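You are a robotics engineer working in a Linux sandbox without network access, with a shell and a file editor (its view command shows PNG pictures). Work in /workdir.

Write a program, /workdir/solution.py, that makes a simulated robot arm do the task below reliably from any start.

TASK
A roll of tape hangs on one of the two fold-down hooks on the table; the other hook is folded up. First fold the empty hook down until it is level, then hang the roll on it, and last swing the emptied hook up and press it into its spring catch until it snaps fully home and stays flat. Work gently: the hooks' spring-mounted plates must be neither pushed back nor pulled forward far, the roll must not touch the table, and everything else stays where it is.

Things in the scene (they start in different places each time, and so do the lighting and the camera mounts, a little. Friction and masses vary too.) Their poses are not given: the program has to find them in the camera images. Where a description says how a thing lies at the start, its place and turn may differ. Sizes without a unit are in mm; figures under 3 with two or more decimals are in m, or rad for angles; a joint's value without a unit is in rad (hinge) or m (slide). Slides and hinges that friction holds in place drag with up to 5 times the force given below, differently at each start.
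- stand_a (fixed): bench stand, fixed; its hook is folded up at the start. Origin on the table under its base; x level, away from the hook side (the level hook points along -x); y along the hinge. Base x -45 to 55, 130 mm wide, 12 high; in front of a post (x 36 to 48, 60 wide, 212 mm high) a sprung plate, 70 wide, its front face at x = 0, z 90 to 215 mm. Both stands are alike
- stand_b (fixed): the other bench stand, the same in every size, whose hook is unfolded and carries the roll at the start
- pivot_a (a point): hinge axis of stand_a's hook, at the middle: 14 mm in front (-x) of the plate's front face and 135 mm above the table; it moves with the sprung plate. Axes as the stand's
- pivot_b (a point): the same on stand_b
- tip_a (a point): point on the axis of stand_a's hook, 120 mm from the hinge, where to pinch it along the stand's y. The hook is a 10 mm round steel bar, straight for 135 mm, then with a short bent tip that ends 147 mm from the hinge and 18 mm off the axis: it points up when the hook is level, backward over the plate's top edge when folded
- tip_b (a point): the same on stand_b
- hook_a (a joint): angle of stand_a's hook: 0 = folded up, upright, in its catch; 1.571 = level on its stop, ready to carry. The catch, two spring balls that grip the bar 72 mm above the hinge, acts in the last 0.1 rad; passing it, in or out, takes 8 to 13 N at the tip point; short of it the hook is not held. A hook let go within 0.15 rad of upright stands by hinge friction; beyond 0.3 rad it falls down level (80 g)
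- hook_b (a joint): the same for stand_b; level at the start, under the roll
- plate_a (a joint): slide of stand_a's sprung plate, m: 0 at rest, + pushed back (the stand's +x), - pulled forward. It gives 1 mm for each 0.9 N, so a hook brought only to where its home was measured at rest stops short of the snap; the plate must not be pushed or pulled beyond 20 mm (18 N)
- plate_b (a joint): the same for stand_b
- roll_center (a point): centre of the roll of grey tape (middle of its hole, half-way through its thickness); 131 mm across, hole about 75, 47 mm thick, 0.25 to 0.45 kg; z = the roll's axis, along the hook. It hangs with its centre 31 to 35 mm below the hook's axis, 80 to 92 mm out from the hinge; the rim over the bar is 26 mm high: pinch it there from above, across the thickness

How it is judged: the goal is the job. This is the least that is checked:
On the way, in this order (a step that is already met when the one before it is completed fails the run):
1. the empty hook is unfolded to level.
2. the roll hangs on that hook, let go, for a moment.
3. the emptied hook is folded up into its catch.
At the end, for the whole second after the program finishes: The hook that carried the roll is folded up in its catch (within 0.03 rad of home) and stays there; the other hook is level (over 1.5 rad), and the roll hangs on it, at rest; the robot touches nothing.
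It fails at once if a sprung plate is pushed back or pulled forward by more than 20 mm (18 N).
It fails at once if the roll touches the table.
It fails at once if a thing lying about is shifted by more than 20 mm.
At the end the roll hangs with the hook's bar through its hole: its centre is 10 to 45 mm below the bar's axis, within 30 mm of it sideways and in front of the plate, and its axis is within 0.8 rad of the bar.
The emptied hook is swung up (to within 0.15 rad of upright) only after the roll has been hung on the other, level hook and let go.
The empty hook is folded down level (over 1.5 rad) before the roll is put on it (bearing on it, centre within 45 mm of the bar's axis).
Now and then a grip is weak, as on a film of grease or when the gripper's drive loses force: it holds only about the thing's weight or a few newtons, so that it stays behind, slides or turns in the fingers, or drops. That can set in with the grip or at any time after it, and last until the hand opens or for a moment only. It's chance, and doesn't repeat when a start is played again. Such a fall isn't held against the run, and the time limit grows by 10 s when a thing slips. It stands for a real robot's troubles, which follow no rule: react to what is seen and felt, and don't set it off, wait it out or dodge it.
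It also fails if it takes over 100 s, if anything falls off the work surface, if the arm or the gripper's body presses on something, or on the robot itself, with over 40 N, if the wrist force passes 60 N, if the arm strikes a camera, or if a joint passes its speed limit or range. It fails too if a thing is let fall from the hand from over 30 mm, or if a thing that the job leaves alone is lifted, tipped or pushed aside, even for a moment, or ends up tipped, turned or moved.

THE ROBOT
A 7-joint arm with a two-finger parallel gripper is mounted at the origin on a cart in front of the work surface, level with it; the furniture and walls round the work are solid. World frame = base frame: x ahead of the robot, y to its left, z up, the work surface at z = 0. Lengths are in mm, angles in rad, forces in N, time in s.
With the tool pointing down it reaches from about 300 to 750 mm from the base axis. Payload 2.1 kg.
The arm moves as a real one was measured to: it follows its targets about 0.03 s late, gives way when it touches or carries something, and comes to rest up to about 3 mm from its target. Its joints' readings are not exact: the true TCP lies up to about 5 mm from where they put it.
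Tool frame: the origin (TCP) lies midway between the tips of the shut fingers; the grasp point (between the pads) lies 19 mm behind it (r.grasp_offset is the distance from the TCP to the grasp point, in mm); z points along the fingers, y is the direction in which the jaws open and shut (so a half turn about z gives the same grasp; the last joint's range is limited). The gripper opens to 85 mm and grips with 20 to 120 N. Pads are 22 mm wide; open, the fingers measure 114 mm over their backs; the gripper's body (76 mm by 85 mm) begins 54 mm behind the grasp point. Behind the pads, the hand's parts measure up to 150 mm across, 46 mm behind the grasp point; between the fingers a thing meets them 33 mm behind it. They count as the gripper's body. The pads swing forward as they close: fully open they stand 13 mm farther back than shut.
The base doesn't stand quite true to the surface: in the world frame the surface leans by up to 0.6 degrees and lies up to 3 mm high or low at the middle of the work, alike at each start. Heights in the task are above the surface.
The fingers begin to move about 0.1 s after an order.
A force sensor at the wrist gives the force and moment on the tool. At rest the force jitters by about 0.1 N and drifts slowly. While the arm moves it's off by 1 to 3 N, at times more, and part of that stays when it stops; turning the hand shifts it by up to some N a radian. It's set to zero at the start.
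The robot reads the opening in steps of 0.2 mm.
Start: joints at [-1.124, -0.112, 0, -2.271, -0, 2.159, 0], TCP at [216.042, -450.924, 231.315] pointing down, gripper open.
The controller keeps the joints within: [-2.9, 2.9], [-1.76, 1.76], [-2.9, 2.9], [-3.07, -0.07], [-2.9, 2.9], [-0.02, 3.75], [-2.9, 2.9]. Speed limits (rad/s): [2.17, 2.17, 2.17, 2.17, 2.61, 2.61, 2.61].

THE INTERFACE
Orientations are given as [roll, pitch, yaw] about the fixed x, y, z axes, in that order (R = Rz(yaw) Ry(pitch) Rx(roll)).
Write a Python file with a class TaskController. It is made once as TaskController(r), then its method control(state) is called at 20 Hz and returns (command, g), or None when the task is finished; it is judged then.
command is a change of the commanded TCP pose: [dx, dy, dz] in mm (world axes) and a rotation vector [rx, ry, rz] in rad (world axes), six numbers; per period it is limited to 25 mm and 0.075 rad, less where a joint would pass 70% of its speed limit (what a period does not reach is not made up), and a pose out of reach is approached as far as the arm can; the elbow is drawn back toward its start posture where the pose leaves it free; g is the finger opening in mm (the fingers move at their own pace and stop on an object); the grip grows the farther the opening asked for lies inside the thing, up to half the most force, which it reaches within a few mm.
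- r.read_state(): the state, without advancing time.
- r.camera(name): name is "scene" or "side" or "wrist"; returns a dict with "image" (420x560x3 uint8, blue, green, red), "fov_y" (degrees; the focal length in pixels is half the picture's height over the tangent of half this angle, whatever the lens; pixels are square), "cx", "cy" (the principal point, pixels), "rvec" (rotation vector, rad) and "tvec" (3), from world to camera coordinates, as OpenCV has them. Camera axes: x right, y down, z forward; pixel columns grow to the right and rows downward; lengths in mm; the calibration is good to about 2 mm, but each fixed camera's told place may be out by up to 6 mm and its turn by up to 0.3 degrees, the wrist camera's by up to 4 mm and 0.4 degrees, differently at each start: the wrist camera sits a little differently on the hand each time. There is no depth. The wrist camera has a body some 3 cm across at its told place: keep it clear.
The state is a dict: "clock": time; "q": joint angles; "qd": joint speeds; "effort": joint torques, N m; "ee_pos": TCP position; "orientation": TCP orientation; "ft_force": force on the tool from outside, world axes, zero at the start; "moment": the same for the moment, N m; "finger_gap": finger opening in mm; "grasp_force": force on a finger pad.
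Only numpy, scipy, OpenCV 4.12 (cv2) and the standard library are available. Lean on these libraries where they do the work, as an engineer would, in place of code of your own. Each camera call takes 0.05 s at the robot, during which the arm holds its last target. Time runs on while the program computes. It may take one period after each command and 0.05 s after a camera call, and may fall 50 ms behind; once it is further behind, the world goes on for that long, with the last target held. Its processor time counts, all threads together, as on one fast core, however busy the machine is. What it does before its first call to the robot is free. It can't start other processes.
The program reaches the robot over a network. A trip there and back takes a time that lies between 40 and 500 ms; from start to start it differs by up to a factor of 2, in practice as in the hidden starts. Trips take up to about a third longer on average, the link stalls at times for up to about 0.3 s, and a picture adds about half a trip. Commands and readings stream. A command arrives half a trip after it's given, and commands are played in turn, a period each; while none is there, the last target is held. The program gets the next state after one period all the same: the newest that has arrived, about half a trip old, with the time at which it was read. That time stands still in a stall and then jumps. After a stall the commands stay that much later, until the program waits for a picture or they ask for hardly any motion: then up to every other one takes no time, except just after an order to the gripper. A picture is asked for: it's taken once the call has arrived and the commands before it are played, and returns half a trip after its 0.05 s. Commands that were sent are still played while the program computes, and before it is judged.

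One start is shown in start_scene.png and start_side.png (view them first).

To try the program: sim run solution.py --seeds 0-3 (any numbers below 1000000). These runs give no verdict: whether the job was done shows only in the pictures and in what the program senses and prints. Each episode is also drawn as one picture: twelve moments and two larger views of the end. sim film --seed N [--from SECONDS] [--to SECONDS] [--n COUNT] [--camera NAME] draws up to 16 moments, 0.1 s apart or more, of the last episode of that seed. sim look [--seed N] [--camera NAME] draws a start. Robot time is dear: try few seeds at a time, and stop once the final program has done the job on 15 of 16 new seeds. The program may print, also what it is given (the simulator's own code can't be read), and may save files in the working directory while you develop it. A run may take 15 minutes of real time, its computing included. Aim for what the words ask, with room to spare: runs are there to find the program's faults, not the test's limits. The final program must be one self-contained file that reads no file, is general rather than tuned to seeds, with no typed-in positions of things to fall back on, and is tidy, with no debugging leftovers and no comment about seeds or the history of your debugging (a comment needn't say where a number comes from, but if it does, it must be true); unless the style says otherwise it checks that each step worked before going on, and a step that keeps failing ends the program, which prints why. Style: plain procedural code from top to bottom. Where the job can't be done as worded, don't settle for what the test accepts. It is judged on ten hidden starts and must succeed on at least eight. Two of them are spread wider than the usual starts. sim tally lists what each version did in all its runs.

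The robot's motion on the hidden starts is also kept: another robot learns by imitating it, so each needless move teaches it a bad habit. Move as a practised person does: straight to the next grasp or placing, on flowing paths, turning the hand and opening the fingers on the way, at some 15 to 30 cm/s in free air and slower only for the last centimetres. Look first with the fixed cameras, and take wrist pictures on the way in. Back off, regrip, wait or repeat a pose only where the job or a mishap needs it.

View /workdir/start_scene.png

View /workdir/start_side.png

```bash
cd /workdir; ls -la; sim --help; sim run --help; sim look --help; sim film --help; nproc; python3 -V
```

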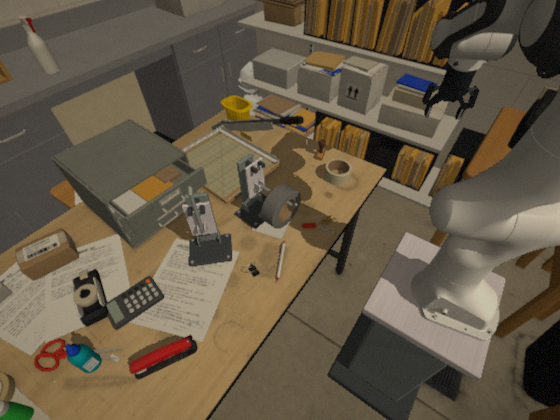

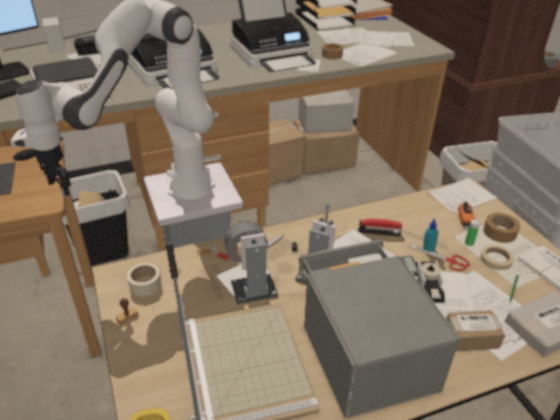

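```text
total 740
drwxr-xr-x  3 agent agent   4096 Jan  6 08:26 .
drwxr-xr-x 23 root  root    4096 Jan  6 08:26 ..
drwxr-xr-x  2 agent agent   4096 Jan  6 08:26 pics
-rw-r--r--  1 agent agent 389165 Jan  1  1970 start_scene.png
-rw-r--r--  1 agent agent 350990 Jan  1  1970 start_side.png
usage: sim [-h] {run,look,film,tally} ...

positional arguments:
  {run,look,film,tally}

options:
  -h, --help            show this help message and exit
usage: sim run [-h] [--seeds SEEDS] [--film] program

positional arguments:
  program

options:
  -h, --help     show this help message and exit
  --seeds SEEDS
  --film
usage: sim look [-h] [--seed SEED] [--camera CAMERA]

options:
  -h, --help       show this help message and exit
  --seed SEED
  --camera CAMERA
usage: sim film [-h] [--seed SEED] [--from START] [--to STOP] [--n N]
                [--camera CAMERA]

options:
  -h, --help       show this help message and exit
  --seed SEED
  --from START
  --to STOP
  --n N
  --camera CAMERA
4
Python 3.13.15
```

```bash
cd /workdir; for s in 0 1 2 3 4 5; do for c in scene side; do sim look --seed $s --camera $c; done; done; sim look --seed 0 --camera wrist; ls -la pics; python3 -c "import cv2,scipy,numpy;print(cv2.__version__,scipy.__version__,numpy.__version__)"; python3 -c "import matplotlib"; sim tally
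```

```text
picture: /workdir/pics/look_1.png
picture: /workdir/pics/look_2.png
picture: /workdir/pics/look_3.png
picture: /workdir/pics/look_4.png
picture: /workdir/pics/look_5.png
picture: /workdir/pics/look_6.png
picture: /workdir/pics/look_7.png
picture: /workdir/pics/look_8.png
picture: /workdir/pics/look_9.png
picture: /workdir/pics/look_10.png
picture: /workdir/pics/look_11.png
picture: /workdir/pics/look_12.png
picture: /workdir/pics/look_13.png
total 4680
drwxr-xr-x 2 agent agent   4096 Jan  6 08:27 .
drwxr-xr-x 3 agent agent   4096 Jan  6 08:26 ..
-rw-r--r-- 1 agent agent 386567 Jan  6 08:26 look_1.png
-rw-r--r-- 1 agent agent 349908 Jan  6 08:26 look_10.png
-rw-r--r-- 1 agent agent 407655 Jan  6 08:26 look_11.png
-rw-r--r-- 1 agent agent 360334 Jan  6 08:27 look_12.png
-rw-r--r-- 1 agent agent 257834 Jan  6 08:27 look_13.png
-rw-r--r-- 1 agent agent 349376 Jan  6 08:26 look_2.png
-rw-r--r-- 1 agent agent 397320 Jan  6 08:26 look_3.png
-rw-r--r-- 1 agent agent 346817 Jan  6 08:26 look_4.png
-rw-r--r-- 1 agent agent 398211 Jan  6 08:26 look_5.png
-rw-r--r-- 1 agent agent 350161 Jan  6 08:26 look_6.png
-rw-r--r-- 1 agent agent 398956 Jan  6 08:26 look_7.png
-rw-r--r-- 1 agent agent 353440 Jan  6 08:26 look_8.png
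-rw-r--r-- 1 agent agent 399293 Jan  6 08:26 look_9.png
4.12.0 1.16.1 2.3.5
no runs yet
Traceback (most recent call last):
  File "<string>", line 1, in <module>
    import matplotlib
ModuleNotFoundError: No module named 'matplotlib'
```

```bash
cd /workdir; mkdir -p dev; python3 -c "
import cv2,numpy as np
I=[cv2.imread(f'pics/look_{i}.png') for i in range(1,14)]
print(I[0].shape)
cv2.imwrite('dev/a.png',np.vstack([np.hstack(I[0:6:2]),np.hstack(I[6:12:2])]))
cv2.imwrite('dev/b.png',np.vstack([np.hstack(I[1:6:2]),np.hstack(I[7:12:2])]))
"
```

View /workdir/dev/a.png

View /workdir/dev/b.png

View /workdir/pics/look_13.png

```text
(420, 560, 3)
```

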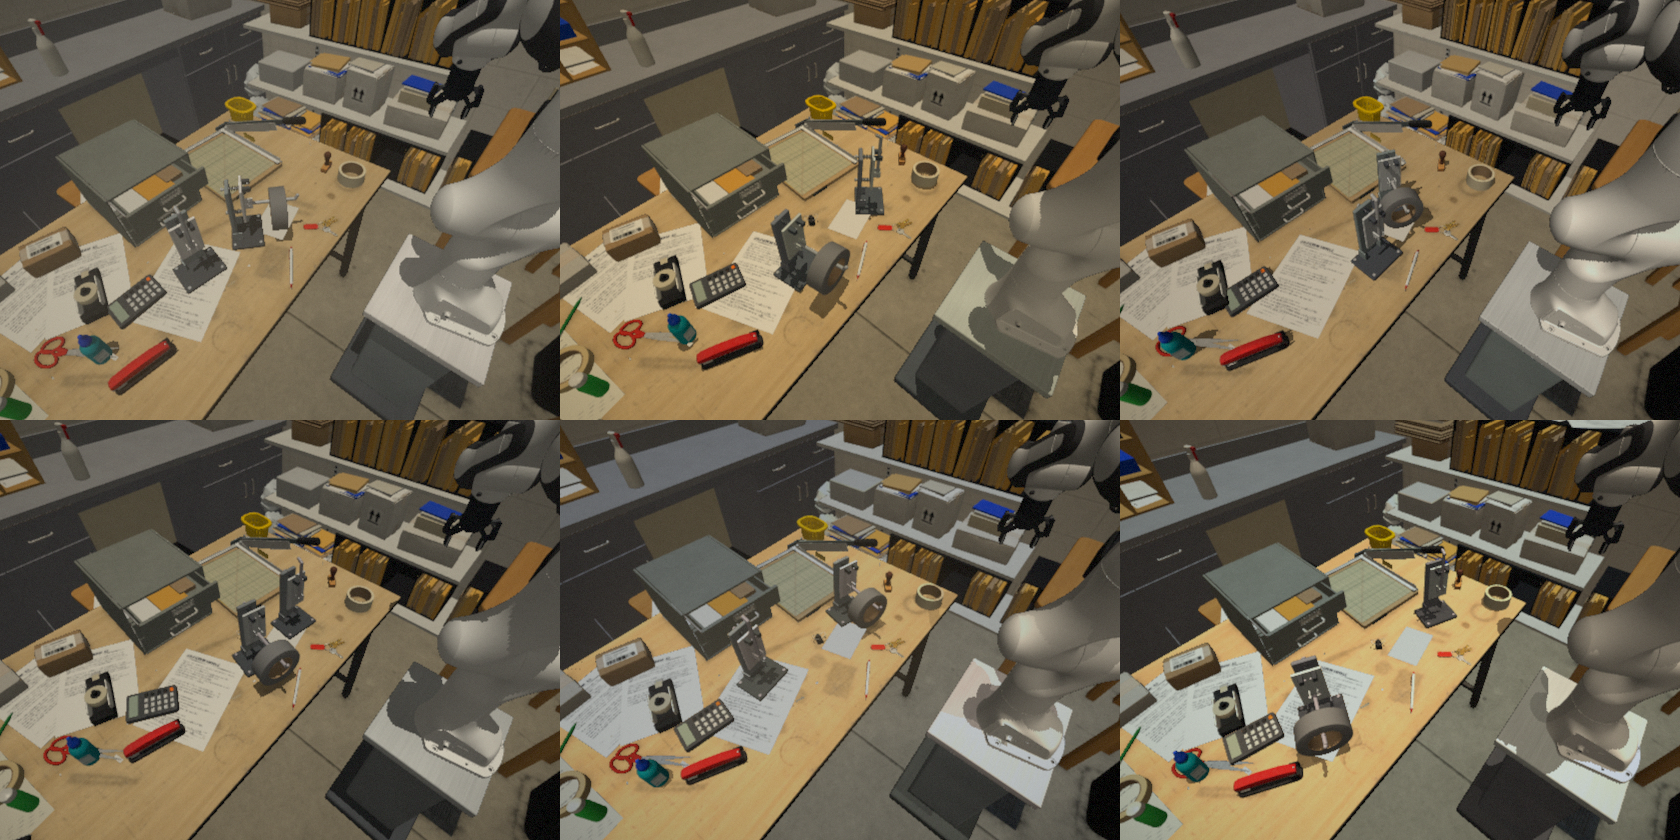

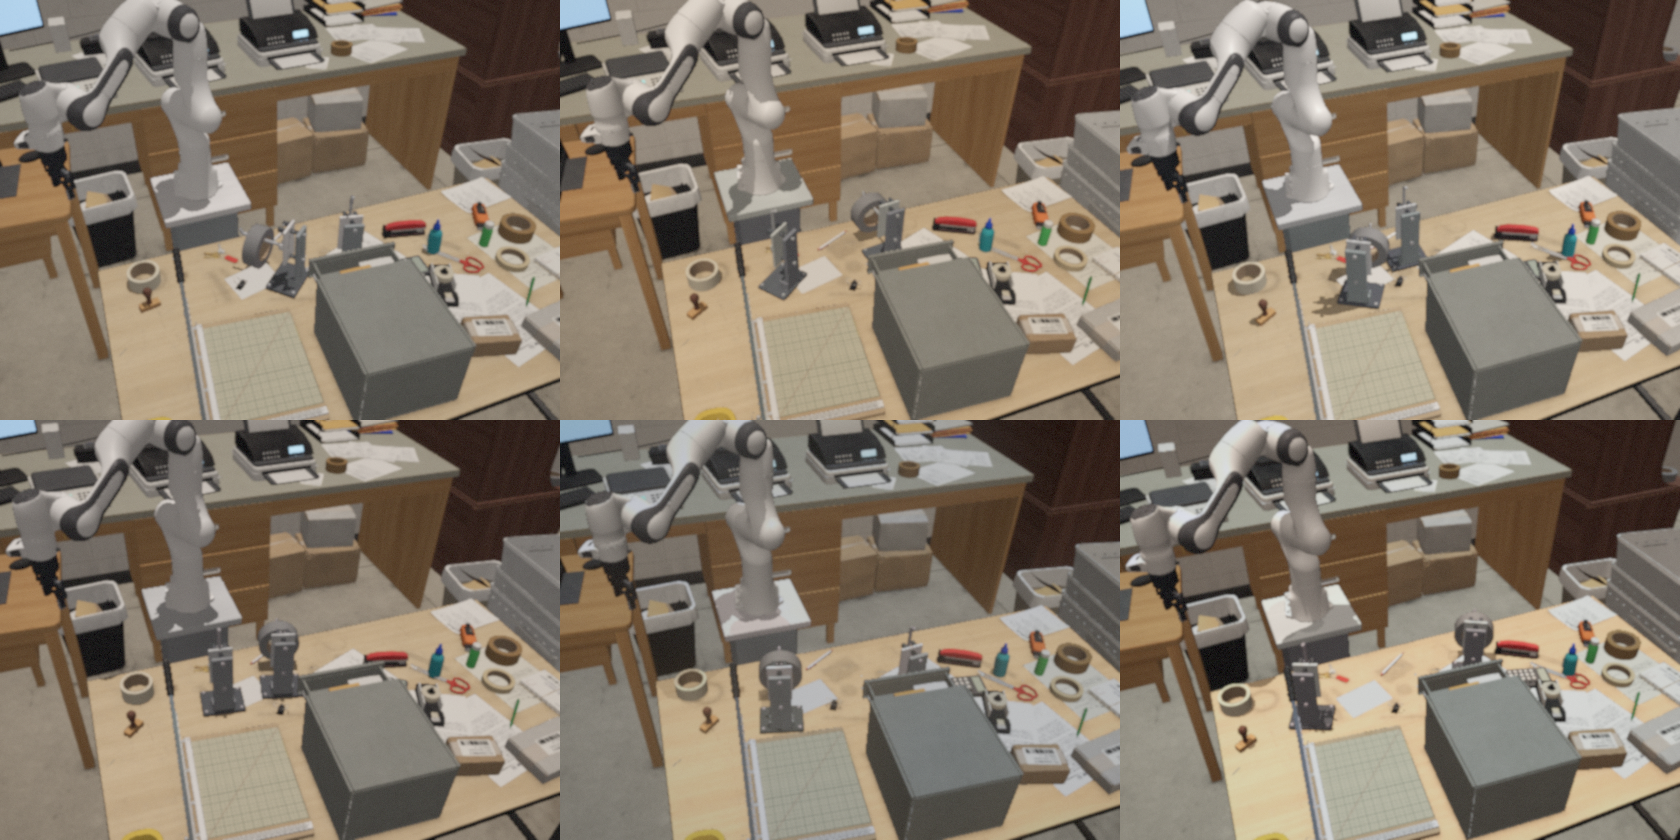

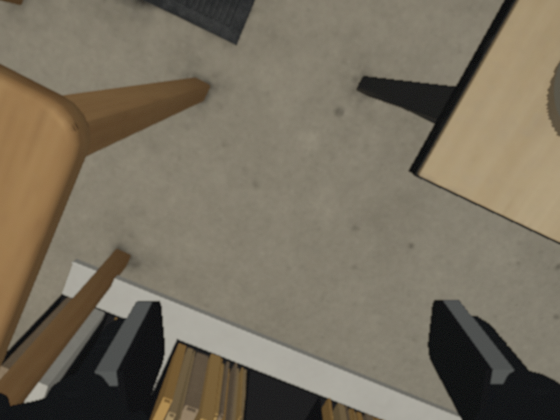

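```bash
cd /workdir; cat > dev/probe0.py <<'E'
import numpy as np, pickle, os, time
class TaskController:
    def __init__(s,r):
        s.r=r; s.n=0
        print([a for a in dir(r) if not a.startswith('_')], r.grasp_offset)
        st=r.read_state(); print(st)
        d={}
        for c in ('scene','side','wrist'):
            d[c]=r.camera(c); print(c,{k:v for k,v in d[c].items() if k!='image'}, r.read_state()['clock'])
        d['state']=st
        k=len([f for f in os.listdir('/workdir/dev') if f.startswith('p0_')])
        pickle.dump(d,open(f'/workdir/dev/p0_{k}.pkl','wb'))
    def control(s,st):
        s.n+=1
        print(st['clock'],st['ee_pos'],st['finger_gap'])
        if s.n>16: return None
        return [0,0,5 if s.n<5 else 0,0,0,0],85 if s.n<3 else 40
E
time sim run dev/probe0.py --seeds 0; ls dev pics
```

```bash
cd /workdir; python3 -c "
import cv2,numpy as np
I=[cv2.imread(f'pics/look_{i}.png') for i in range(1,14)]
f=lambda im:cv2.resize(im[120:350,140:350],None,fx=3,fy=3,interpolation=cv2.INTER_CUBIC)
cv2.imwrite('dev/a.png',np.vstack([np.hstack([f(i) for i in I[0:6:2]]),np.hstack([f(i) for i in I[6:12:2]])]))
"
```

View /workdir/dev/a.png

```text
seed 0: ran (2.77 s)
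  peaks (forces smoothed over 0.04 s; joint_speed as a share of its limit): {'wrist_N': 2.17, 'joint_speed': 0.13}
  printed:
    ['PlanningError', 'camera', 'grasp_offset', 'read_state'] 18.700000000000003
    {'clock': 0.0, 'q': array([-1.12401187e+00, -1.12241654e-01,  5.35940979e-05, -2.27268708e+00,
           -4.12582120e-05,  2.15866468e+00,  2.24501012e-05]), 'qd': array([-0.00118183,  0.00015247, -0.00107104, -0.000156  ,  0.00032293,
            0.00191797,  0.00050828]), 'effort': array([ -0.24183877, -26.40702141,  -0.3320911 ,  23.24712126,
             0.57882763,   2.76395733,  -0.04623394]), 'ee_pos': array([ 215.6699905 , -450.11842676,  230.73387392]), 'orientation': array([ 3.14155232e+00,  1.78074765e-03, -1.12395819e+00]), 'ft_force': array([0., 0., 0.]), 'moment': array([-0.00186486, -0.00120626, -0.00280505]), 'grasp_force': 0.0, 'finger_gap': 85.491}
    scene {'fov_y': 68.64300075637881, 'cx': 282.8411415368364, 'cy': 212.06557150564748, 'rvec': array([ 0.83575842, -2.60434758,  0.96511377]), 'tvec': array([423.68102052, 222.78657627, 839.74338435])} 0.1417
    side {'fov_y': 42.72884958745698, 'cx': 265.962167519517, 'cy': 215.90193108858637, 'rvec': array([ 1.89960761,  1.33078858, -0.65687713]), 'tvec': array([-259.90851037,  -96.90479717, 2046.63531666])} 0.3583
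    wrist {'fov_y': 49.515661155654435, 'cx': 276.7805482945538, 'cy': 209.12363854492844, 'rvec': array([-2.77162953, -0.63030243, -0.09609424]), 'tvec': array([   4.12833531, -515.41444682,  230.08695553])} 0.5667
    0.5667 [ 215.66820795 -450.13227138  230.73788229] 85.491
    0.6 [ 215.66903991 -450.11744885  230.72668793] 85.491
    0.65 [ 215.67583731 -450.12216528  230.73534048] 85.491
    0.7083 [ 215.90023721 -450.62265711  231.52993841] 85.491
    0.7167 [ 215.98104127 -450.75994569  231.84454323] 85.491
    0.8 [ 216.47379939 -451.8060657   238.21365237] 85.077
    0.8667 [ 216.41304265 -451.69079699  246.23974336] 85.077
    0.9167 [ 216.22066255 -451.30481151  251.89701401] 79.488
    0.95 [ 216.06405902 -450.95750233  254.12139448] 74.934
    1.0083 [ 215.81475601 -450.39418573  254.37435055] 67.068
    1.0583 [ 215.46436651 -449.69997841  252.5534403 ] 59.82299999999999
    1.1083 [ 215.40182095 -449.53640125  250.80700752] 52.371
    1.15 [ 215.57511995 -449.89930096  250.09718659] 45.95399999999999
    1.2 [ 215.74371815 -450.27937189  250.05669251] 40.364999999999995
    1.2417 [ 215.77484627 -450.37255227  250.20228833] 39.951
    1.3167 [ 215.79169457 -450.39726309  250.2648543 ] 39.951
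    1.35 [ 215.79497253 -450.39814705  250.26486957] 39.951
seed 0 drawn, picture: /workdir/pics/film_1_0.png
1 run
dev:
a.png
b.png
p0_0.pkl
probe0.py

pics:
film_1_0.png
look_1.png
look_10.png
look_11.png
look_12.png
look_13.png
look_2.png
look_3.png
look_4.png
look_5.png
look_6.png
look_7.png
look_8.png
look_9.png

real	0m10.571s
user	0m0.029s
sys	0m0.004s
```

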